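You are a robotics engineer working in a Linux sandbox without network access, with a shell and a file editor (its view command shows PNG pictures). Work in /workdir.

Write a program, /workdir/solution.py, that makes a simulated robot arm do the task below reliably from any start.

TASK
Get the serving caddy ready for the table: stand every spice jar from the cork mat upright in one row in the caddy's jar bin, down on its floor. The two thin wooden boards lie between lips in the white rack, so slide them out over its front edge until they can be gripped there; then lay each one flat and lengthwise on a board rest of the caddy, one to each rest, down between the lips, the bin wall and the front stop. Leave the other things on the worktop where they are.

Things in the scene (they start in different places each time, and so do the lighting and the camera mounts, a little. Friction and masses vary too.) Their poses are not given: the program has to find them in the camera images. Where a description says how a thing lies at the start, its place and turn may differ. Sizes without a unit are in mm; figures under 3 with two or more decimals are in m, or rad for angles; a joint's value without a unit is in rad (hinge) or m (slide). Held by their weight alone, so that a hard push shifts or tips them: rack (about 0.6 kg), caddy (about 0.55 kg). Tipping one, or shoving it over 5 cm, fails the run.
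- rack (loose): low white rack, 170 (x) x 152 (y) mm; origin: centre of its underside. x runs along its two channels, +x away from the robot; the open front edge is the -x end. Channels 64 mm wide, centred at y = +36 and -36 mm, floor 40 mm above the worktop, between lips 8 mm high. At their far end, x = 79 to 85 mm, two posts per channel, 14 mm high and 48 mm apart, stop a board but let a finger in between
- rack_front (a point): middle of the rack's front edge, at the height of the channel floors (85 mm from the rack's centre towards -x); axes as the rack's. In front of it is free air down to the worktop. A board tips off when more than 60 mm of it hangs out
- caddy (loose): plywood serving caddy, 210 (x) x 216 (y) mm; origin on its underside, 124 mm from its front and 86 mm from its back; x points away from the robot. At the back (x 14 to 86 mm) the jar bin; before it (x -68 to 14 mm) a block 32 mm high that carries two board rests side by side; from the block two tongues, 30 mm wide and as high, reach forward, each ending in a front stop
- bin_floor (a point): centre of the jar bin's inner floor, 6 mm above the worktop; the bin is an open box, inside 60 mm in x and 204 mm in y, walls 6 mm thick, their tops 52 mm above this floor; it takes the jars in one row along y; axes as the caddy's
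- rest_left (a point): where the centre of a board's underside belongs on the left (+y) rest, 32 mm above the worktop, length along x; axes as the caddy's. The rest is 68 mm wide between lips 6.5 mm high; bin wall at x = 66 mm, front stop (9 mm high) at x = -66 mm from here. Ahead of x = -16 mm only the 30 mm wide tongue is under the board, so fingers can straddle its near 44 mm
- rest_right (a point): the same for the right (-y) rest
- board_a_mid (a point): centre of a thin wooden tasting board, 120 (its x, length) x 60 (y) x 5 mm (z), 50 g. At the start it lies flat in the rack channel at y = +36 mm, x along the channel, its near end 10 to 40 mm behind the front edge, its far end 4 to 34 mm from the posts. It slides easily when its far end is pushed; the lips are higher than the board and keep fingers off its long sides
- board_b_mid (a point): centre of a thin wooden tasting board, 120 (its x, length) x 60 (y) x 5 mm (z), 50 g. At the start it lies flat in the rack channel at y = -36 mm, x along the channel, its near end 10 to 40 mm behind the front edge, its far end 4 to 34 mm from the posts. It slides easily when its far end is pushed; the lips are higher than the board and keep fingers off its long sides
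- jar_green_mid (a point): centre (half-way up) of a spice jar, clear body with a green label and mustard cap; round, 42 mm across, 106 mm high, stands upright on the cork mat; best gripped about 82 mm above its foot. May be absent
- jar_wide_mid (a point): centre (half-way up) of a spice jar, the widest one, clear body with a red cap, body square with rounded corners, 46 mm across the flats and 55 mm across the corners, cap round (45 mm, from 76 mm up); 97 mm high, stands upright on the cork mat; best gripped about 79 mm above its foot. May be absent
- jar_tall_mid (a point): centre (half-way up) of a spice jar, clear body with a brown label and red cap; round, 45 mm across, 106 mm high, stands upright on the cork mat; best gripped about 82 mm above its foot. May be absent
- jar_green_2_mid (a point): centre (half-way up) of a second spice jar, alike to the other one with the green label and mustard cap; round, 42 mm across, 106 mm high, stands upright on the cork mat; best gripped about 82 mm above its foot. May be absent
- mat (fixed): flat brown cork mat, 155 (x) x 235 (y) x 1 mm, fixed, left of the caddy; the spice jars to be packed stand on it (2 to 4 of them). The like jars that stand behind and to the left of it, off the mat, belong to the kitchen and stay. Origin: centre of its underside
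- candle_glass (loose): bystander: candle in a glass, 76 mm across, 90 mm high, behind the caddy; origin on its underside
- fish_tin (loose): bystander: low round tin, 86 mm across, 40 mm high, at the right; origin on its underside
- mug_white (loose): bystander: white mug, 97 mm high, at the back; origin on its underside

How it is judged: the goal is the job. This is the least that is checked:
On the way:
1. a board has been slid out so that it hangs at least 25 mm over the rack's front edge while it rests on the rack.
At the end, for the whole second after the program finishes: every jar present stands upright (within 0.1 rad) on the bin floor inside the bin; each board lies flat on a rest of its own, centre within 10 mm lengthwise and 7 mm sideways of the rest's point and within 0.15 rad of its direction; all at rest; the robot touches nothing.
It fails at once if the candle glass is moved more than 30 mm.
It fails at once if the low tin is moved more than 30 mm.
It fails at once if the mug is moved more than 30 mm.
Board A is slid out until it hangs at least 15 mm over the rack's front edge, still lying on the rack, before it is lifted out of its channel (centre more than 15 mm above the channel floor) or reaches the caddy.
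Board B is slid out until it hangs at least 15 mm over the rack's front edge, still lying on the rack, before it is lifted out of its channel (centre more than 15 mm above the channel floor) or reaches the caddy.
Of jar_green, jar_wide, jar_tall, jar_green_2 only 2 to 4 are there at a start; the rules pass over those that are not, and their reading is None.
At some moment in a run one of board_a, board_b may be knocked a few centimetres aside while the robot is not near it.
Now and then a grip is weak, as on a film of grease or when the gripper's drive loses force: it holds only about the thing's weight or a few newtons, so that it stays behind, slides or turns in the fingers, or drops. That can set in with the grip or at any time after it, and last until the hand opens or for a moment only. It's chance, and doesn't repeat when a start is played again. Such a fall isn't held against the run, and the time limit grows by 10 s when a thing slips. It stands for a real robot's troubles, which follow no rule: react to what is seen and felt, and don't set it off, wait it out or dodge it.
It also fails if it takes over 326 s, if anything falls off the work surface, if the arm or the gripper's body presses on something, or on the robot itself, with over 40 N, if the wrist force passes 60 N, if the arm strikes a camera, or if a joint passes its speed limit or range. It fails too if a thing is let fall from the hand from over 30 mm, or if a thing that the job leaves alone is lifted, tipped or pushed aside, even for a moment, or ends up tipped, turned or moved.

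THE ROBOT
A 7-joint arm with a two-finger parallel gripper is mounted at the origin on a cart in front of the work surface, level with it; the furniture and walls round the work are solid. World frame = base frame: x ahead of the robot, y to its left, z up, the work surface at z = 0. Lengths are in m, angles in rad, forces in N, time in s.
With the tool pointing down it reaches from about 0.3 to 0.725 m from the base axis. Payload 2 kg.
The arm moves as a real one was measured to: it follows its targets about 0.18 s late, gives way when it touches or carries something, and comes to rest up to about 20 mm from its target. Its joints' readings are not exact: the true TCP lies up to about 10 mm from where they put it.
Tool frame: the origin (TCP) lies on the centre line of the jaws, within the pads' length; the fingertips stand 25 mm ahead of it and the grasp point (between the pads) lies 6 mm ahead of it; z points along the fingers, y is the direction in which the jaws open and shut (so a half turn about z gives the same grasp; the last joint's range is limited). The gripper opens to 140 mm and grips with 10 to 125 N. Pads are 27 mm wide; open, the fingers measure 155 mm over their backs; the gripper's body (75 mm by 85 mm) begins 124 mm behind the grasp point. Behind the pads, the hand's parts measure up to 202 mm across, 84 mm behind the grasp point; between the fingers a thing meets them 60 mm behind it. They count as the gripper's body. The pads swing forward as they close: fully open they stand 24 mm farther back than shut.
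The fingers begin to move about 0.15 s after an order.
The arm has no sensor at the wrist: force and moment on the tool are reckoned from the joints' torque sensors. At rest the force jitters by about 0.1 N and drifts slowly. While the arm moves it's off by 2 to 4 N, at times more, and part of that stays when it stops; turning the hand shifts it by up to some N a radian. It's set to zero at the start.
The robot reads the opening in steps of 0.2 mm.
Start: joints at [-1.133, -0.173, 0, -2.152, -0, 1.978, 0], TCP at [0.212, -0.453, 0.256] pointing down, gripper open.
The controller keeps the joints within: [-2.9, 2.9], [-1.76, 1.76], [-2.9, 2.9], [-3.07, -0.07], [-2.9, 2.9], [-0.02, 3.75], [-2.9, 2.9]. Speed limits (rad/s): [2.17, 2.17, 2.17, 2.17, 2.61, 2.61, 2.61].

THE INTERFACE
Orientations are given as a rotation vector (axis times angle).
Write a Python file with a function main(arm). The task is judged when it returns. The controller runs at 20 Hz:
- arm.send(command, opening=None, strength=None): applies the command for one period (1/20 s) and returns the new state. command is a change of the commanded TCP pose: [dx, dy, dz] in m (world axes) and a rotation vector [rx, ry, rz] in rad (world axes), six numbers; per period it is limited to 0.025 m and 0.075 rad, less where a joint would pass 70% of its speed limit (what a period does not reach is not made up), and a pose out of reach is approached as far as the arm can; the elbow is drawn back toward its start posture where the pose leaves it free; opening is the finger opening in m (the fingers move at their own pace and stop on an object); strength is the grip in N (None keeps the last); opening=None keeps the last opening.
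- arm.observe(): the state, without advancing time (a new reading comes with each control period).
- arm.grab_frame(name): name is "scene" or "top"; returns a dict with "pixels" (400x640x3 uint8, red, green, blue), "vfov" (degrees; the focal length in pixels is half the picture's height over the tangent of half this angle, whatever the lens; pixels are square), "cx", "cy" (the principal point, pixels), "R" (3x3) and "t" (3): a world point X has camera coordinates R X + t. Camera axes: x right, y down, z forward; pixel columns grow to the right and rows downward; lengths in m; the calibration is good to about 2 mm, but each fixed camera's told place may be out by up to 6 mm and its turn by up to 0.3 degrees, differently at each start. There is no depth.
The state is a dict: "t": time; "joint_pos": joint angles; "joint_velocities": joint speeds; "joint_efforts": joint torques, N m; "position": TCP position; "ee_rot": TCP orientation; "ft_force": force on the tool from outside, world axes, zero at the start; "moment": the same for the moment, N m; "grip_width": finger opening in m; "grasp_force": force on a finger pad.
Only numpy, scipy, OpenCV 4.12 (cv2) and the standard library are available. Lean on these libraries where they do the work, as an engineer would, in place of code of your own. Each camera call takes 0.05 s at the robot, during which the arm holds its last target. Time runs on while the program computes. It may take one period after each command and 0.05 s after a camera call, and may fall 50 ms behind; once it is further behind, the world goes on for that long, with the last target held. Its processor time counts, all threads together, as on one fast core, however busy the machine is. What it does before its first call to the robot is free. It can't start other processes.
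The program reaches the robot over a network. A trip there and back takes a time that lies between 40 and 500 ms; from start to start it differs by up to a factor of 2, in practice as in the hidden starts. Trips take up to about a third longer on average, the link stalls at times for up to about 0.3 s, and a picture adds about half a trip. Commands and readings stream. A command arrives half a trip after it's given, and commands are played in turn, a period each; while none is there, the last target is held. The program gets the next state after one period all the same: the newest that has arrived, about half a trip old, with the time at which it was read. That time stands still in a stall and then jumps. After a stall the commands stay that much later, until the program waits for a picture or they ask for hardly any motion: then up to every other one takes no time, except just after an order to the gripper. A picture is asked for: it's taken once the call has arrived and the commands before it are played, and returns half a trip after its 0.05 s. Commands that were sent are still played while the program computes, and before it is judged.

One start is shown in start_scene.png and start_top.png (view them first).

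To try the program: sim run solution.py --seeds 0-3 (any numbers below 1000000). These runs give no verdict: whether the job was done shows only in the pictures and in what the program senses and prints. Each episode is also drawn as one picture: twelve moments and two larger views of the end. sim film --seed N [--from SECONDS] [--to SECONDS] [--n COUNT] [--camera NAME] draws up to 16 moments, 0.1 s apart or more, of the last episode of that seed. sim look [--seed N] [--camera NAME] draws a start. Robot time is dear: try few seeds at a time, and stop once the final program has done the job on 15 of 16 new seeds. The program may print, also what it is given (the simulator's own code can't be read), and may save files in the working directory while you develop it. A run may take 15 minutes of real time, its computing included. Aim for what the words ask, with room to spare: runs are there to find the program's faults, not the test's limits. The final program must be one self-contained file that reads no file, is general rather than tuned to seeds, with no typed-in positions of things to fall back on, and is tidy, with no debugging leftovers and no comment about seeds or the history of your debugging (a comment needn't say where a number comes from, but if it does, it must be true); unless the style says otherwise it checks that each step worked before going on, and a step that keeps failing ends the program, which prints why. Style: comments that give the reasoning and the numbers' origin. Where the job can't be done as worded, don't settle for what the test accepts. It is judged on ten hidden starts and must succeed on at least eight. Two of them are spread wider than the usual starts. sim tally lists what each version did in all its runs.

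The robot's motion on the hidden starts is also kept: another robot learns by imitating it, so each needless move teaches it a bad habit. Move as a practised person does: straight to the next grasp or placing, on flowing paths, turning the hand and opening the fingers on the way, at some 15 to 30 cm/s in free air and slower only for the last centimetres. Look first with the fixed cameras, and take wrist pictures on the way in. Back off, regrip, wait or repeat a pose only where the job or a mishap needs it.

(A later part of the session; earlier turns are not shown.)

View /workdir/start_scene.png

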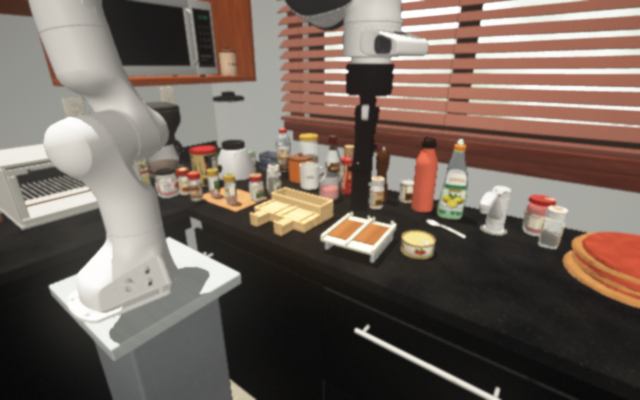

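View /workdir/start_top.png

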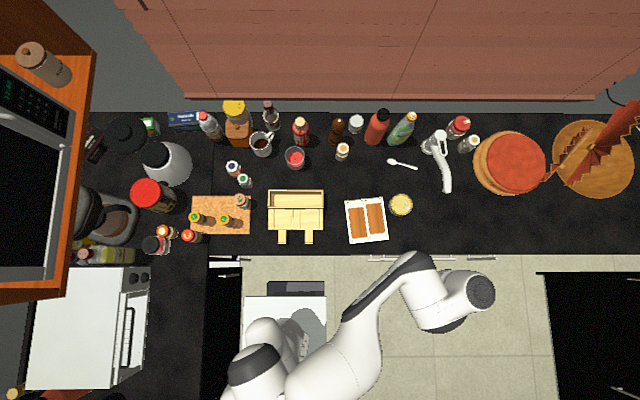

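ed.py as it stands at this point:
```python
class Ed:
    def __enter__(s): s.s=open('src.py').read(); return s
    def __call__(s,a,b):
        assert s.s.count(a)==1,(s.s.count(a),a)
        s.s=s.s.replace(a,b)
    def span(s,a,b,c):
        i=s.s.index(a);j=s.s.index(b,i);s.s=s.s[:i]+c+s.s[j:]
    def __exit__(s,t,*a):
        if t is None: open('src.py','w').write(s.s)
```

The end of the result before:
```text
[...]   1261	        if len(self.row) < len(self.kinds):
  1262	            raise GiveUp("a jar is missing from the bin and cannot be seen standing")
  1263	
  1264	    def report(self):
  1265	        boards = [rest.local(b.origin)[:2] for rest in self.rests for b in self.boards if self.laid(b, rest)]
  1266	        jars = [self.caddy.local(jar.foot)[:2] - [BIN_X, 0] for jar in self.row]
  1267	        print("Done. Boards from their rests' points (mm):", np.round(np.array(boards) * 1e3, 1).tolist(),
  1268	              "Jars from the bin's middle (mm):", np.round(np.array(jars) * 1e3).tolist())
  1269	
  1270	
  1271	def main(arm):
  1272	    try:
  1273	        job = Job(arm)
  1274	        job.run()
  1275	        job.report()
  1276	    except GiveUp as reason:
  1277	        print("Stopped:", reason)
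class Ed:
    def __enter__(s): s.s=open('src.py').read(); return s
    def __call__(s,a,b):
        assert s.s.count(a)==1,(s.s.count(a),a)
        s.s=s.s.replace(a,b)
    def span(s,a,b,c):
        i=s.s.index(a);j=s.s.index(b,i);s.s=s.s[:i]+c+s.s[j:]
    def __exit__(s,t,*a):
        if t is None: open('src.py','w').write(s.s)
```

```bash
cd /workdir; cat -n src.py | sed -n '780,1047p'
```

```bash
cd /workdir; cat rec.py; sim tally | tail -40; sim --help
```

```text
   780	    def log(self, *a): log(f"[{self.hand.state['t']:.1f}]", *a) #D
   781	    # ---- what is where
   782	    def survey(self):
   783	        """Find everything afresh in the latest picture, which the arm must be clear of."""
   784	        view = self.view
   785	        self.follow_fixtures(view)
   786	        self.boards = self.find_boards(view)
   787	        self.jars = [self.grounded(view, jar) for jar in find_jars(view, WORKSPACE, MAT_Z)]
   788	        self.row, self.last_jar, self.sure = [], None, True
   789	        # A jar in the bin stays there if it leaves room to its left for all the others.
   790	        for jar in sorted(filter(self.in_bin, self.jars), key=self.along_bin):
   791	            others = [j for j in self.jars if j is not jar]
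   792	            room = BIN_HALF - self.along_bin(jar) - jar.kind.width / 2
   793	            if not all(map(self.in_bin, others)) and room < sum(j.kind.width + 0.002 for j in others):
   794	                break
   795	            self.row.append(jar)
   796	            self.jars = others
   797	        self.log('survey', self.caddy, self.rack, *self.boards, [(j.kind.name, j.foot.round(3).tolist()) for j in self.jars], len(self.row)) #D
   798	
   799	    def follow_fixtures(self, view):
   800	        """The caddy and the rack are loose, and may have been nudged since the last picture."""
   801	        def follow(boxes, old):
   802	            pose, share = fit_outline(view, view.bright, boxes, old)
   803	            if share < 0.8:     # it may have gone further than one fit reaches
   804	                pose, share = fit_outline(view, view.bright, boxes, pose)
   805	            # A partly hidden thing is fitted a little worse, so under 1.5 mm the old pose is kept.
   806	            rim = grid((-0.08, 0.08), (-0.08, 0.08))
   807	            return pose if share > 0.7 and np.abs(pose.world(rim) - old.world(rim)).max() > 0.0015 else old
   808	
   809	        self.caddy, self.rack = follow(CADDY, self.caddy), follow(RACK, self.rack)
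   810	
   811	    def find_boards(self, view):
   812	        guesses = [board_in_channel(view, self.rack, side) for side in (1, -1)] + self.rests
   813	        boards = [board for guess in guesses if guess and (board := fit_board(view, guess))]
   814	        if len(boards) < 2:
   815	            # A stray board. The mat and other orange things do not count unless they look different now.
   816	            changed = ramp(cv2.blur(np.abs(view.rgb - self.first.rgb).max(-1), (2, 2)), 18, 35)
   817	            scenery = self.first.wood.copy()
   818	            view.blank(scenery, self.rack.world(grid((-0.1, 0.1), (-0.09, 0.09), RACK_Z)))
   819	            image = view.wood * np.maximum(changed, 1 - scenery)
   820	            for _ in range(2 - len(boards)):
   821	                for board in boards:
   822	                    view.blank(image, board.world(grid((-0.06, 0.06), (-0.03, 0.03), BOARD_T)))
   823	                rough = match_shape(view.plan(image, REST_Z, WORKSPACE, 0.004), BOARD, 0.004,
   824	                                    np.arange(-1.55, 1.6, 0.1))
   825	                z = self.support(rough.world(grid((-0.025, 0.025), (-0.015, 0.015))))
   826	                x, y, _ = view.onto([rough.x, rough.y, REST_Z], z + BOARD_T)
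   827	                board = fit_board(view, Pose(x, y, rough.yaw, z), image)
   828	                if board is None:
   829	                    raise GiveUp("a board cannot be found lying flat")
   830	                boards.append(board)
   831	        return boards
   832	
   833	    def support(self, points):
   834	        """Height of the highest thing under some points; in the rack that is taken to be a lip."""
   835	        return max(height_over(CADDY, self.caddy, points).max(),
   836	                   RACK_LIP * height_over(RACK, self.rack, points).any())
   837	
   838	    def grounded(self, view, jar):
   839	        """The jar with its foot on what it stands on, which the cap's place in the picture depends on."""
   840	        z = BIN_Z if self.in_bin(jar) else max(self.support(jar.foot), MAT_Z)
   841	        up = np.array([0, 0, jar.kind.height])
   842	        return replace(jar, foot=view.onto(jar.foot + up, z + jar.kind.height) - up)
   843	
   844	    def in_bin(self, jar):
   845	        x, y, _ = self.caddy.local(jar.foot)
   846	        return abs(x - BIN_X) < 0.013 and abs(y) < BIN_HALF - jar.kind.width / 2 + 0.004
   847	
   848	    def along_bin(self, jar):
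   849	        return self.caddy.local(jar.foot)[1]
   850	
   851	    @property
   852	    def rests(self):
   853	        return [self.caddy.child(REST_X, side * REST_Y, REST_Z) for side in (1, -1)]
   854	
   855	    @staticmethod
   856	    def laid(board, rest):
   857	        """Whether a board is down in a rest: 6 mm of play lengthwise, 4 mm at the lips' two ends.
   858	
   859	        Boards pushed against the stop or a lip read up to 2.5 and 1.5 mm more than that.
   860	        """
   861	        x, y, _ = rest.local(board.origin)
   862	        skew = wrap(board.yaw - rest.yaw, period=np.pi)
   863	        return -0.009 < x < 0.0075 and max(abs(y - 0.016 * skew), abs(y + 0.06 * skew)) < 0.0056
   864	
   865	    def in_channel(self, board):
   866	        """The side (+1 or -1) of the channel that a board lies in, or 0."""
   867	        x, y, _ = self.rack.local(board.origin)
   868	        straight = abs(wrap(board.yaw - self.rack.yaw, period=np.pi)) < 0.08
   869	        return int(np.sign(y)) if straight and abs(x) < 0.09 and abs(abs(y) - CHANNEL_Y) < 0.006 else 0
   870	
   871	    def on_rack(self, board):
   872	        return height_over(RACK, self.rack, board.origin).any()
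   873	
   874	    def overhang(self, board):
   875	        return RACK_FRONT - self.rack.local(board.origin)[0] + BOARD_L / 2
   876	
   877	    def look(self):
   878	        """Take a picture in passing and bring whatever shows in it up to date."""
   879	        view = self.view = self.hand.look()
   880	        sides = [self.in_channel(board) for board in self.boards]
   881	        self.follow_fixtures(view)
   882	        for i, (board, side) in enumerate(zip(self.boards, sides)):
   883	            if view.visible(board.world(grid((-0.04, 0.04), (-0.02, 0.02)))).all():
   884	                guess = board_in_channel(view, self.rack, side) if side else board
   885	                seen = guess and fit_board(view, guess)
   886	                self.boards[i] = seen or board
   887	                self.sure &= seen is not None
   888	        if self.row and view.visible(self.caddy.world(grid([BIN_X], (-0.09, 0, 0.09), 0.11))).all():
   889	            area = square_about(self.caddy.world([BIN_X, 0, 0]), 0.14)
   890	            row = sorted(filter(self.in_bin, find_jars(view, area, BIN_Z)), key=self.along_bin)
   891	            if len(row) != len(self.row):
   892	                self.sure = False
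   893	            else:
   894	                self.row = row
   895	                if self.last_jar is not None:
   896	                    self.log('jar error', (row[-1].foot - self.last_jar) * 1e3) #D
   897	                    self.bin_error += 0.7 * np.clip(row[-1].foot - self.last_jar, -0.006, 0.006)
   898	            self.last_jar = None
   899	        if not self.sure: self.log('UNSURE') #D
   900	        return view
   901	
   902	    # ---- boards
   903	    def travel(self, goal, height, speed=FAST):
   904	        """Legs that rise to a height, cross over and come down to a pose."""
   905	        start = self.hand.target
   906	        if start[2] > height:
   907	            return (at_height(goal, height), speed, 0.035), (goal, BRISK, 0)
   908	        # The hand turns only once it is well up.
   909	        return ((at_height(start, height), speed, min(0.03, (height - start[2]) * 0.4)),
   910	                (at_height(goal, height), speed, 0.03), (goal, BRISK, 0))
   911	
   912	    def clear_height(self, goal):
   913	        """TCP height for crossing to a pose: above the bin's walls, or above jars if any are near."""
   914	        way = np.linspace(self.hand.target[:2], goal[:2], 20)
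   915	        near = any(np.linalg.norm(way - jar.foot[:2], axis=1).min() < 0.075 + 0.06 * bool(self.hand.held)
   916	                   for jar in self.jars + self.row)
   917	        return max(OVER_JARS + 0.03 if near else BIN_TOP + 0.037, goal[2] + 0.012)
   918	
   919	    def carry(self, legs, free_floor=None):
   920	        """Carry the thing just gripped along the legs, but set it down at once if the grip goes weak.
   921	
   922	        It goes back to where it came from if that is close, or straight down if free_floor(point)
   923	        says so. Anywhere else the goal is the nearest safe place, and it carries on.
   924	        """
   925	        hand, start = self.hand, self.hand.pose
   926	
   927	        def refuge():
   928	            if np.linalg.norm(hand.target[:2] - start[:2]) < 0.04:
   929	                return start
   930	            return at_height(hand.target, start[2]) if free_floor and free_floor(hand.target) else None
   931	
   932	        if hand.move(*legs, until=lambda: hand.weak and refuge() is not None):
   933	            down = refuge()
   934	            hand.move((at_height(down, hand.target[2] - 0.001), BRISK, 0))
   935	            hand.lower((raised(down, 0.008), BRISK, 0), (raised(down, -0.002), SLOW, 0))
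   936	            hand.release(hand.width + 0.025)
   937	            raise Mishap("the grip went weak")
   938	
   939	    def slide_out(self, board):
   940	        """Press a board with the shut fingertips and draw it out over the rack's front edge.
   941	
   942	        The pads hold the wood better than the rack does, and the board's whole face is a far
   943	        easier target than its 5 mm end for an arm that is not yet tied to the camera.
   944	        """
   945	        hand, rack, side = self.hand, self.rack, self.in_channel(board)
   946	        spot = board.origin + rack.turn([0.01, 0, BOARD_T])
   947	        # Leaning roughly towards the base, 0.28 rad more than the line of sight, keeps the hand's
   948	        # body and the forearm from hiding the fingertip.
   949	        yaw = np.arctan2(spot[1], spot[0]) + 0.2
   950	        sight = Pose(0, 0, yaw).local(spot - self.view.eye)
   951	        last = spot + rack.turn([self.overhang(board) - OVERHANG, 0, TIP])
   952	        touch = hand_pose(spot, yaw, min(np.arctan2(sight[0], -sight[2]) + 0.28, lean_limit(last, yaw)), HEEL)
   953	        hand.fingers(0.0, above=0.07)
   954	        hand.move(*self.travel(raised(touch, 0.012), max(self.clear_height(touch), touch[2] + 0.045)))
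   955	        if not hand.lower((raised(touch, -0.022), 0.03, 0)):
   956	            raise Mishap("there was no board under the fingertip")
   957	        hand.trimming[:] = 0
   958	        try:
   959	            view = self.look()
   960	            if side:
   961	                hand.shift[2] += spot[2] - hand.spot(HEEL)[2]
   962	                board = board_in_channel(view, self.rack, side)
   963	                if board is None or not 0.02 < board.local(hand.spot(HEEL))[0] + BOARD_L / 2 < 0.115:
   964	                    raise Mishap("the board is no longer under the fingertip")
   965	            shift = find_fingertip(view, hand.position, hand.rotation)
   966	            if shift is not None:
   967	                hand.shift[:2] += shift / (2 if self.calibrated else 1)
   968	                self.calibrated = True
   969	            if not self.calibrated:
   970	                raise Mishap("the fingertip cannot be seen")
   971	            self.log('touch', hand.shift * 1e3, (hand.pose - hand.target) * 1e3, hand.state['ft_force']) #D
   972	            self.draw(OVERHANG - self.overhang(board))
   973	        finally:
   974	            hand.trimming[:] = 1
   975	        return replace(board, **dict(zip("xy", board.origin + rack.turn([self.overhang(board) - OVERHANG, 0, 0]))))
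   976	
   977	    def draw(self, way):
   978	        """Draw the fingertip this far towards the rack's front, pressing with about 5 N."""
   979	        hand, rack = self.hand, self.rack
   980	        start = rack.local(hand.spot(HEEL))[0]
   981	        # The arm gives about 0.6 N/mm, so it also trails its reference by up to 20 mm here.
   982	        hand.ref = np.r_[hand.state["position"] - [0, 0, 0.010], hand.ref[3:]]
   983	        hand.refs[-12:] = [hand.ref] * len(hand.refs[-12:])
   984	
   985	        def out():
   986	            # At the final speed the arm goes on for another 8 mm after this is read.
   987	            return start - rack.local(hand.spot(HEEL))[0] > way - 0.008
   988	
   989	        hand.move((moved(hand.target, rack.turn([min(0.005 - way, 0), 0, 0])), 0.10, 0),
   990	                  (moved(hand.target, rack.turn([-way - 0.035, 0, 0])), 0.035, 0), until=out) or hand.wait(out, 0.5)
   991	        self.log('drawn', way, start - rack.local(hand.spot(HEEL))[0], (hand.pose - hand.target) * 1e3, hand.state['ft_force']) #D
   992	        # Take up the slack first, or the fingertip would flick the board on as it lifts.
   993	        hand.ref = np.r_[hand.state["position"] + rack.turn([-0.007, 0, 0]), hand.ref[3:]]
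   994	        hand.refs[-12:] = [hand.ref] * len(hand.refs[-12:])
   995	
   996	    def free_end(self, board):
   997	        """The board's pose turned so that its -x end is the one that the fingers can best get at."""
   998	        def cost(pose):
   999	            fingers = pose.world(grid(HOLD - BOARD_L / 2 + np.array([-0.014, 0, 0.016]), (-0.05, -0.035, 0.035, 0.05)))
  1000	            # Joint 7 cannot turn the hand further clockwise than about 2.2 rad.
  1001	            return max(self.support(fingers) - pose.z, -0.005) + 0.002 * abs(pose.yaw) + (pose.yaw < -2.0)
  1002	        yaw = wrap(board.yaw, period=np.pi)
  1003	        return min((replace(board, yaw=wrap(yaw + turn)) for turn in (0, np.pi)), key=cost)
  1004	
  1005	    def pick_board(self, board, rest):
  1006	        """Grip a board across one end. Returns the hand's lean and the board's pose in the hand."""
  1007	        hand = self.hand
  1008	        side = self.in_channel(board)
  1009	        board = self.free_end(board)
  1010	
  1011	        def hold(pose):
  1012	            return pose.world([HOLD - BOARD_L / 2, 0, BOARD_T / 2])
  1013	
  1014	        # 0.35 rad of lean shows the camera the far half of the board.
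  1015	        lean = min(0.35, lean_limit(hold(board), board.yaw), lean_limit(hold(rest), rest.yaw))
  1016	        above = raised(hand_pose(hold(board), board.yaw, lean, BOARD_SPOT), 0.032)
  1017	        if np.linalg.norm(hand.target[:2] - above[:2]) < 0.11 and hand.width < 0.01:
  1018	            # Straight from drawing it out: the fingers open once they are above the rack's lips.
  1019	            height = hand.target[2] + 0.02
  1020	            hand.fingers(0.095, above=hand.position[2] + 0.005)
  1021	            hand.move(*self.travel(above, height, BRISK))
  1022	        else:
  1023	            hand.fingers(0.095, above=0.09)
  1024	            hand.move(*self.travel(above, self.clear_height(above)))
  1025	        view = self.look()
  1026	        guess = board_in_channel(view, self.rack, side) if side else board
  1027	        seen = guess and fit_board(view, guess)
  1028	        if side:
  1029	            self.log('overhang', seen and self.overhang(seen), self.rack, (hand.pose - hand.target) * 1e3) #D
  1030	            if not seen or not 0.036 < self.overhang(seen) < 0.06:
  1031	                raise Mishap("the board does not hang out far enough to be gripped")
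  1032	            board = replace(seen, yaw=(seen.yaw + self.rack.yaw) / 2)
  1033	        grasp = hand_pose(hold(board), board.yaw, lean, BOARD_SPOT)
  1034	        hand.move((raised(grasp, 0.026), BRISK, 0))
  1035	        hand.arrive(0.007, 0.02)
  1036	        hand.wait(lambda: hand.width > 0.09, 1.0)
  1037	        if side:
  1038	            hand.move((grasp, 0.09, 0))
  1039	            hand.arrive(0.005, 0.006)
  1040	        elif hand.lower((raised(grasp, -0.006), SLOW, 0)):
  1041	            # The tips are on what the board lies on; they swing 6 mm forward as they close.
  1042	            hand.relax()
  1043	            hand.move((raised(hand.target, 0.004), SLOW, 0))
  1044	        hand.grip(BOARD_W)
  1045	        x, _, z = board.local(hand.spot(BOARD_SPOT))
  1046	        return hand.pose[4], Pose(-x, 0, 0, -z)
  1047
```

```text


_main = main
def main(arm):
    import pickle, json
    F=json.load(open('fault.json'))
    class Rec:
        def __init__(s): s.log=[]; s.pics=[]; s.n=0; s.f=None; s.t0=None; s.mode=None; s.zero=0; s.shut=False
        def observe(s): return arm.observe()
        def send(s,c,**k):
            st=arm.observe()
            if k: s.mode=None; s.t0=None; s.shut=k['opening']==0
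            if s.shut and st['grasp_force']>30 and st['grip_width']>.03:
                s.shut=False; s.n+=1
                for f in s.f:
                    if f[0]==s.n: s.t0=st['t']+f[1]; s.gap=f[2]
            if s.t0 and st['t']>s.t0:
                k={'opening':st['grip_width']+s.gap}; s.t0=None; s.mode=1; s.zero=0; print('s: FAULT',st['t'])
            elif s.mode:
                s.zero=s.zero+1 if st['grasp_force']<.05 else 0
                if s.zero>3: k={'opening':0}; s.mode=None
            st=arm.send(c,**k); s.log.append((c,k,st)); return st
        def grab_frame(s,n):
            f=arm.grab_frame(n); s.pics.append((n,f,arm.observe()))
            if s.f is None: s.k=int(abs(f['t'][0])*1e7)%100000; s.f=F.get(str(s.k),[])
            return f
    r=Rec()
    try: _main(r)
    finally:
        pickle.dump((r.log,r.pics),open(f'data/r_{r.k}.pkl','wb')); print('KEY',r.k)
version 1, cap.py: 2 runs, on seeds 0-1; peak wrist force 0 N, highest fall 0 mm, largest shift of a thing to be left alone 0 mm
version 2, cap.py: 14 runs, on seeds 2-15; peak wrist force 0 N, highest fall 0 mm, largest shift of a thing to be left alone 0 mm
version 3, e1.py: 1 runs, on seeds 0; peak wrist force 1 N, highest fall 0 mm, largest shift of a thing to be left alone 0 mm
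version 4, e2.py: 1 runs, on seeds 1; peak wrist force 15 N, highest fall 0 mm, largest shift of a thing to be left alone 0 mm
version 5, dev.py: 2 runs, on seeds 1-2; peak wrist force 0 N, highest fall 0 mm, largest shift of a thing to be left alone 0 mm
version 6, dev.py: 1 runs, on seeds 1; peak wrist force 21 N, highest fall 0 mm, largest shift of a thing to be left alone 0 mm
version 7, dev.py: 2 runs, on seeds 1-2; peak wrist force 36 N, highest fall 13 mm, largest shift of a thing to be left alone 0 mm
version 8, dev.py: 9 runs, on seeds 1-9; peak wrist force 14 N, highest fall 717 mm, largest shift of a thing to be left alone 0 mm
version 9, dev.py: 3 runs, on seeds 5-6,9; peak wrist force 12 N, highest fall 0 mm, largest shift of a thing to be left alone 0 mm
version 10, dev.py: 6 runs, on seeds 10-15; peak wrist force 12 N, highest fall 0 mm, largest shift of a thing to be left alone 0 mm
version 11, dev.py: 3 runs, on seeds 7-8,11; peak wrist force 13 N, highest fall 107 mm, largest shift of a thing to be left alone 0 mm
The program as it stands hasn't run.
usage: sim [-h] {run,look,film,tally} ...

positional arguments:
  {run,look,film,tally}

options:
  -h, --help            show this help message and exit
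```

```bash
cd /workdir; cat > e_1.py <<'EOF'
from ed import Ed
with Ed() as r:
    r('''from dataclasses import dataclass, replace
''','''from collections import Counter
from dataclasses import dataclass, replace
''')
    r('''        """Find everything afresh in the latest picture, which the arm must be clear of."""
''','''        """Find everything afresh in the latest picture, which the arm must be clear of."""
''')
    r('''        self.jars = [self.grounded(view, jar) for jar in find_jars(view, WORKSPACE, MAT_Z)]
        self.row, self.last_jar, self.sure = [], None, True
''','''        jars = [self.grounded(view, jar) for jar in find_jars(view, WORKSPACE, MAT_Z)]
        # A jar whose cap the parked arm hides is taken to be where it was last seen.
        for old in self.jars + self.row:
            cap = old.foot + grid(*[(-0.02, 0.02)] * 2, old.kind.height)
            if (not view.visible(cap).all() and sum(j.kind is old.kind for j in jars) < self.kinds[old.kind]
                    and all(np.linalg.norm(j.foot - old.foot) > 0.03 for j in jars)):
                jars.append(old)
        self.jars, self.row, self.last_jar, self.sure = jars, [], None, True
''')
    r('''        self.kinds = [jar.kind for jar in self.jars + self.row]
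        if len(self.kinds) < 2:
''','''        self.kinds = Counter(jar.kind for jar in self.jars + self.row)
        if len(self.jars + self.row) < 2:
''')
    r('''        spare = BIN_HALF - edge - jar.kind.width - sum(j.kind.width for j in self.jars)
        gap = spare / (len(self.jars) + (3 if self.jars and spare < 0.04 else 2))
        return edge + gap + jar.kind.width / 2, max(0.010 - gap, 0) if self.jars else 0
''','''        later = list((self.kinds - Counter(j.kind for j in self.row + [jar])).elements())
        spare = BIN_HALF - edge - jar.kind.width - sum(kind.width for kind in later)
        gap = spare / (len(later) + (3 if later and spare < 0.04 else 2))
        return edge + gap + jar.kind.width / 2, max(0.010 - gap, 0) if later else 0
''')
    r('''                self.stand_back((0.24, np.copysign(0.22, self.hand.position[1] + 0.1)))
''','''                # Beside the base, on the nearer side, the arm hides least of the worktop.
                self.stand_back((0.19, np.copysign(0.25, self.hand.position[1] + 0.1)))
''')
    r('''            if steps > len(self.kinds) + 2 + TRIES:''','''            if steps > sum(self.kinds.values()) + 2 + TRIES:''')
    r('''        if len(self.row) < len(self.kinds):
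''','''        if len(self.row) < sum(self.kinds.values()):
''')
    r('''    except GiveUp as reason:
        print("Stopped:", reason)''','''    except (GiveUp, Mishap) as reason:      # a Mishap gets here only if recovering from one fails
        print("Stopped:", reason)''')
    r('''        self.sure = True                # whether the pictures agree with all of the above
''','''        self.sure = True                # whether the pictures agree with all of the above
''')
EOF
python e_1.py; cat src.py rec.py > dev.py; sim run dev.py --seeds 100-103 2>&1 | grep -v -e '^\[' -e 'tip contrast'
```

```text
seed 100: ran (62.39 s, 0.23 s of it while the program computed)
  peaks (forces smoothed over 0.04 s; joint_speed as a share of its limit): {'wrist_N': 10.38, 'joint_speed': 0.37}
  printed:
    [0.2] survey [0.524, -0.076, 0.165, 0.0] [0.563, -0.374, -0.183, 0.0] [0.574, -0.34, -0.181, 0.04] [0.549, -0.409, -0.184, 0.04] [('wide', [0.51, 0.368, 0.001]), ('tall', [0.405, 0.095, 0.001]), ('green', [0.375, 0.236, 0.001]), ('green', [0.456, 0.303, 0.001])] 0
    [3.7] touch [2.0, -6.0, -0.5] [5.4, -1.7, 8.0, 7.3, 12.1] [-0.1, 2.4, 5.6]
    [5.1] drawn 0.078 0.0706 [25.0, -5.1, 8.3, 3.4, 25.4] [2.6, 1.9, 7.1]
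    [6.6] overhang 0.0464 [0.563, -0.374, -0.183, 0.0] [6.8, -4.1, 4.5, -6.1, 8.7]
    [8.2] gripped 0.058 40.7166 [-1.1, 0.9, -1.2, -0.5, -4.2]
    [11.2] hover [1.9, 2.2, -1.2, -0.7, 0.8] miss [0.2, -0.4, 0.0] 0.0156
    [11.5] gate [-1.2, -0.3, 4.9, 10.8, 4.4]
    [12.2] down None [0.6, 1.1, 2.5, -1.0, 2.3]
    [16.3] touch [2.5, -6.5, -0.9] [6.3, -4.5, 13.9, 0.3, 19.0] [0.9, 2.1, 6.3]
    [17.7] drawn 0.083 0.0757 [21.8, -4.6, 8.5, -9.6, 17.3] [2.1, 1.1, 4.8]
    [19.2] overhang 0.0465 [0.562, -0.375, -0.174, 0.0] [6.1, -4.4, 7.3, -7.5, 8.7]
    [20.8] gripped 0.058 41.0577 [0.3, 1.1, 0.4, -0.3, -1.1]
    [23.3] hover [-3.2, 0.3, -2.1, -0.2, -7.6] miss [-2.0, -1.1, 0.0] -0.0023
    [23.9] gate [-1.6, -0.2, -0.1, 0.6, -1.8]
    [24.6] down None [0.1, 0.5, 1.4, -0.4, 0.9]
    [28.5] tall at grasp [-0.5, 0.7, 6.1, 11.1, -2.9] yaw 0.0
    [29.1] gripped 0.043 39.7097 [1.2, 0.0, -0.5, 5.5, 0.9]
    [31.5] gate [-2.9, 1.6, 17.8, 2.2, 3.5] 0.043
    [32.7] down True [1.0, -0.2, 2.6, 1.3, 0.3] y -0.0747 0.0052
    [36.3] green at grasp [-2.4, -0.0, 6.7, -1.7, -3.7] yaw 0.0
    [36.7] jar error [0.3, 0.8, 0.0]
    [36.9] gripped 0.0397 39.8484 [0.3, 0.8, -0.0, 0.0, 0.8]
    [39.7] gate [-3.1, 0.7, -4.0, -2.2, 2.3] 0.0397
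    [41.3] down True [2.6, -0.6, 2.4, 1.2, -0.2] y -0.0258 0.0053
    [45.0] green at grasp [0.6, 1.4, 6.3, -2.4, -0.5] yaw 0.0
    [45.3] jar error [0.8, -1.3, 0.0]
    [45.5] gripped 0.0397 39.621 [1.2, 2.0, 0.7, -1.6, 0.6]
    [48.2] gate [-2.7, 1.2, -2.2, -0.8, 2.4] 0.0397
    [49.7] down False [1.5, -0.4, 1.4, 1.3, -0.2] y 0.0199 0.005
    [53.5] wide at grasp [2.2, 1.0, 7.0, -3.5, -2.7] yaw -0.5341
    [53.9] jar error [-0.6, -1.6, 0.0]
    [54.1] gripped 0.0435 40.4665 [2.2, 1.7, 1.2, -2.3, 1.1]
    [56.7] gate [-1.6, 3.5, 7.6, -17.5, 4.2] 0.0435
    [58.3] down False [0.6, -0.9, 0.4, 8.4, 0.1] y 0.0707 0
    [60.9] survey [0.524, -0.076, 0.165, 0.0] [0.562, -0.375, -0.174, 0.0] [0.462, -0.032, 0.165, 0.032] [0.481, -0.136, 0.165, 0.032] [] 4
    Done. Boards from their rests' points (mm): [[-1.9, 0.9], [-0.4, -0.4]] Jars from the bin's middle (mm): [[0.0, -74.0], [1.0, -27.0], [-1.0, 18.0], [-1.0, 74.0]]
    KEY 54131
seed 101: ran (44.28 s, 0.18 s of it while the program computed)
  peaks (forces smoothed over 0.04 s; joint_speed as a share of its limit): {'wrist_N': 10.42, 'joint_speed': 0.55}
  printed:
    [0.2] survey [0.479, -0.049, -0.055, 0.0] [0.522, -0.302, 0.03, 0.0] [0.534, -0.266, 0.043, 0.04] [0.528, -0.338, 0.04, 0.04] [('wide', [0.51, 0.338, 0.001]), ('tall', [0.38, 0.372, 0.001])] 0
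    [3.5] touch [4.0, 3.0, -0.1] [5.0, -0.1, 7.6, 3.1, 11.9] [-1.9, -0.5, 4.0]
    [5.1] drawn 0.086 0.0798 [26.6, -1.6, 8.9, 0.7, 19.3] [0.7, -0.4, 4.3]
    [6.8] overhang 0.0488 [0.522, -0.304, 0.042, 0.0] [4.6, 0.3, 4.4, -7.0, 14.6]
    [8.3] gripped 0.058 40.3467 [0.8, 1.0, -0.3, -1.3, -6.8]
    [10.7] hover [-2.7, 0.8, -2.3, -3.5, -9.6] miss [0.2, 0.0, 0.0] 0.0424
    [11.2] gate [-1.9, 0.2, 1.2, 0.8, -1.9]
    [11.8] down None [-0.2, -0.8, 1.5, -4.8, -2.0]
    [15.5] touch [3.5, 3.0, -0.4] [3.5, -3.0, 9.3, -0.3, 13.6] [-2.4, -1.0, 2.7]
    [16.7] drawn 0.073 0.0661 [20.0, -1.7, 9.0, -0.8, 18.7] [0.9, -1.8, 2.8]
    [18.4] overhang 0.0448 [0.521, -0.307, 0.056, 0.0] [3.5, 1.4, 5.7, -16.8, 8.8]
    [19.9] gripped 0.0582 39.7268 [-0.2, 0.3, 0.1, 1.1, -3.9]
    [22.1] hover [-4.3, -2.3, 0.7, -6.7, -7.5] miss [1.8, 0.6, 0.0] 0.0149
    [22.6] gate [-1.8, 0.6, 1.5, 3.8, -3.3]
    [23.2] down None [0.9, 0.7, 2.8, -0.7, 0.1]
    [27.2] wide at grasp [1.6, 0.5, 6.6, 0.5, -3.9] yaw -0.7929
    [27.7] gripped 0.0435 40.46 [2.4, 1.1, 2.4, 0.1, 0.4]
    [30.7] gate [-0.6, 0.9, 34.4, -8.1, -1.0] 0.0435
    [32.0] down False [0.2, 0.4, 0.1, 4.7, 1.4] y -0.0413 0
    [36.4] tall at grasp [1.0, 2.9, 5.8, 0.2, -3.7] yaw 0.2618
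    [36.8] jar error [2.0, 2.4, 0.0]
    [37.0] gripped 0.043 39.6769 [1.2, 2.2, -2.6, 0.5, -2.3]
    [39.7] gate [-1.8, 2.7, 21.4, 0.6, 0.6] 0.043
    [40.6] down False [-1.4, 0.9, 1.3, 0.9, -0.4] y 0.0431 0
    [42.9] survey [0.479, -0.049, -0.055, 0.0] [0.52, -0.308, 0.066, 0.0] [0.422, 0.002, -0.067, 0.032] [0.421, -0.097, -0.011, 0.032] [] 2
    Done. Boards from their rests' points (mm): [[-7.7, -4.3], [-3.3, 0.6]] Jars from the bin's middle (mm): [[2.0, -38.0], [-1.0, 42.0]]
    KEY 47512
seed 102: ran (61.64 s, 0.25 s of it while the program computed)
  peaks (forces smoothed over 0.04 s; joint_speed as a share of its limit): {'wrist_N': 8.94, 'joint_speed': 0.48}
  printed:
    [0.2] survey [0.548, -0.047, 0.025, 0.0] [0.436, -0.304, -0.081, 0.0] [0.453, -0.27, -0.078, 0.04] [0.428, -0.34, -0.088, 0.04] [('wide', [0.422, 0.193, 0.001]), ('tall', [0.422, 0.378, 0.001]), ('green', [0.561, 0.25, 0.001]), ('green', [0.372, 0.272, 0.001])] 0
    [3.4] touch [9.0, 3.0, 0.4] [4.3, -1.8, 8.6, 3.2, 14.9] [-2.5, 1.2, 6.4]
    [5.0] drawn 0.085 0.077 [26.7, -5.6, 9.3, 3.4, 19.9] [2.9, 0.6, 5.9]
    [6.4] overhang 0.044 [0.435, -0.307, -0.072, 0.0] [2.3, -3.3, 0.7, -13.4, -10.6]
    [8.0] gripped 0.058 39.9526 [-0.1, -1.5, -0.4, 5.6, -10.3]
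    [10.8] hover [2.9, 2.8, -1.7, -4.8, -1.2] miss [5.1, 4.9, 0.0] 0.0185
    [11.3] gate [1.5, -1.2, 0.4, -10.4, -0.3]
    [11.9] down None [-1.4, 0.1, 1.6, -1.6, 1.2]
    [15.7] touch [9.0, 3.0, 0.2] [6.1, -2.2, 12.2, 0.2, 16.8] [-0.2, 1.0, 5.6]
    [17.0] drawn 0.078 0.0713 [21.4, -3.0, 9.4, 1.8, 13.5] [2.3, 0.7, 3.6]
    [18.5] overhang 0.0488 [0.435, -0.307, -0.072, 0.0] [2.1, -2.2, 5.4, -14.9, -2.5]
    [19.9] gripped 0.058 41.4675 [-0.9, -1.3, 0.9, 2.0, -4.2]
    [22.7] hover [2.9, 0.2, -1.0, -1.4, 0.1] miss [1.5, 2.6, 0.0] 0.0147
    [22.9] gate [-0.6, 1.8, 4.9, 9.2, 0.2]
    [23.6] down None [0.9, 0.8, 2.1, -3.6, 1.4]
    [27.8] green at grasp [2.3, 0.6, 5.9, 2.2, -0.4] yaw 0.0
    [28.4] gripped 0.0397 39.3928 [2.9, 0.6, 0.9, 3.0, -2.0]
    [30.9] gate [-0.8, 2.0, 30.8, -1.3, 3.2] 0.0397
    [31.9] down False [-0.2, -0.2, 1.4, 0.4, -0.7] y -0.0762 0.0052
    [35.4] wide at grasp [-2.7, 0.6, 8.2, -3.1, -2.2] yaw -0.6844
    [35.7] jar error [0.9, -3.5, 0.0]
    [35.9] gripped 0.0435 39.9123 [1.1, 0.5, 2.4, -4.7, 3.4]
    [38.5] gate [-2.6, 0.3, -2.7, -2.3, 2.0] 0.0435
    [40.4] down True [2.2, -0.2, 2.2, 3.8, -0.4] y -0.0302 0.0045
    [44.5] green at grasp [-3.4, 1.4, 2.1, -8.2, -3.4] yaw -0.2618
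    [45.0] jar error [2.4, 5.3, 0.0]
    [45.2] gripped 0.0397 39.5455 [0.1, 1.1, -2.8, -3.3, 1.8]
    [47.9] gate [-3.0, 0.9, -5.8, -2.6, 2.1] 0.0397
    [49.4] down True [2.6, 0.0, 2.4, 2.3, -0.0] y 0.0233 0.0058
    [53.1] tall at grasp [0.2, 1.4, 5.5, -1.1, -0.4] yaw 0.2618
    [53.5] jar error [-0.1, -0.2, 0.0]
    [53.7] gripped 0.043 39.602 [0.7, 2.1, -0.0, -0.6, 0.4]
    [56.5] gate [-3.3, 0.8, -3.0, -0.6, 0.9] 0.043
    [57.9] down False [1.2, -0.6, 0.9, 1.5, -1.1] y 0.073 0
    [60.2] survey [0.548, -0.047, 0.025, 0.0] [0.435, -0.309, -0.044, 0.0] [0.488, 0.003, 0.042, 0.032] [0.496, -0.099, 0.048, 0.032] [] 4
    Done. Boards from their rests' points (mm): [[-7.3, -0.5], [-1.8, 0.9]] Jars from the bin's middle (mm): [[1.0, -80.0], [3.0, -25.0], [-0.0, 23.0], [-1.0, 70.0]]
    KEY 63012
seed 103: ran (54.66 s, 0.19 s of it while the program computed)
  peaks (forces smoothed over 0.04 s; joint_speed as a share of its limit): {'wrist_N': 8.9, 'joint_speed': 0.56}
  printed:
    [0.2] survey [0.478, -0.043, 0.064, 0.0] [0.515, -0.306, 0.144, 0.0] [0.515, -0.27, 0.138, 0.04] [0.527, -0.34, 0.14, 0.04] [('wide', [0.515, 0.203, 0.001]), ('tall', [0.514, 0.357, 0.001]), ('green', [0.581, 0.346, 0.001])] 0
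    [3.5] touch [3.0, 13.0, -0.1] [6.6, 0.2, 7.6, 4.1, 14.0] [-2.5, 2.5, 4.1]
    [4.9] drawn 0.077 0.0698 [23.9, 0.3, 9.2, 2.4, 20.2] [0.7, 3.7, 6.2]
    [6.8] overhang 0.0423 [0.514, -0.31, 0.164, 0.0] [4.3, 3.6, 2.4, -17.6, 6.0]
    [8.5] gripped 0.0582 39.8778 [0.2, 0.1, -1.8, 3.2, -4.4]
    [11.0] hover [-2.8, -0.5, -1.9, -2.2, -8.0] miss [1.8, 1.2, 0.0] 0.0063
    [11.6] gate [-1.4, 0.9, 0.4, -3.3, -1.4]
    [12.2] down None [0.0, -0.5, 1.1, -4.9, -0.2]
    [16.2] touch [3.0, 13.0, -0.3] [5.8, -3.8, 13.7, -1.9, 18.2] [-1.1, 2.3, 6.4]
    [17.5] drawn 0.077 0.0706 [20.4, -2.9, 9.4, -2.6, 19.9] [-0.0, 3.2, 4.2]
    [19.6] overhang 0.041 [0.51, -0.32, 0.14, 0.0] [3.1, 0.5, 4.8, -14.0, 7.7]
    [21.1] gripped 0.058 40.2958 [0.4, -0.4, 0.0, 1.8, -2.6]
    [23.5] hover [-4.4, -1.5, 0.6, -8.0, -5.8] miss [0.2, -2.0, 0.0] -0.0097
    [24.2] gate [-1.7, 0.0, 1.0, 0.2, -3.4]
    [24.8] down None [1.5, 1.2, 2.2, 1.8, 1.9]
    [29.0] wide at grasp [2.5, 1.1, 5.8, 8.5, 0.2] yaw -0.0846
    [29.6] gripped 0.0435 40.5337 [3.3, 1.6, 1.0, 6.7, -0.7]
    [32.0] gate [-0.3, 2.2, 27.0, 1.5, 1.6] 0.0435
    [33.0] down False [-0.2, 0.4, 0.5, 3.1, 0.6] y -0.0612 0
    [37.1] tall at grasp [2.5, 0.7, 9.0, -6.4, -1.1] yaw -1.0472
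    [37.4] jar error [1.6, -1.6, 0.0]
    [37.6] gripped 0.043 39.4773 [2.4, 1.4, 0.3, -3.7, 0.4]
    [40.5] gate [-0.8, 2.0, 35.9, -13.7, 3.4] 0.043
    [41.8] down False [-0.4, 1.0, 0.6, 3.1, 2.4] y 0.0009 0
    [46.5] green at grasp [3.6, 1.3, -5.0, -2.8, -0.0] yaw -0.5236
    [46.9] jar error [-0.3, 4.9, 0.0]
    [47.2] gripped 0.0397 39.3459 [-0.5, -0.1, -1.2, 2.5, 1.0]
    [49.6] gate [1.3, 1.7, 3.5, -13.8, 7.1] 0.0397
    [50.9] down False [-3.7, -0.7, 1.2, 6.6, -1.7] y 0.0651 0
    [53.2] survey [0.478, -0.043, 0.064, 0.0] [0.51, -0.32, 0.14, 0.0] [0.419, 0.005, 0.101, 0.032] [0.43, -0.102, 0.067, 0.032] [] 3
    Done. Boards from their rests' points (mm): [[-3.5, -0.7], [0.5, -4.2]] Jars from the bin's middle (mm): [[2.0, -63.0], [-0.0, 5.0], [-3.0, 62.0]]
    KEY 59875
seed 100 drawn, picture: /workdir/pics/film_48_100.png
seed 101 drawn, picture: /workdir/pics/film_48_101.png
seed 102 drawn, picture: /workdir/pics/film_48_102.png
seed 103 drawn, picture: /workdir/pics/film_48_103.png
4 run
```

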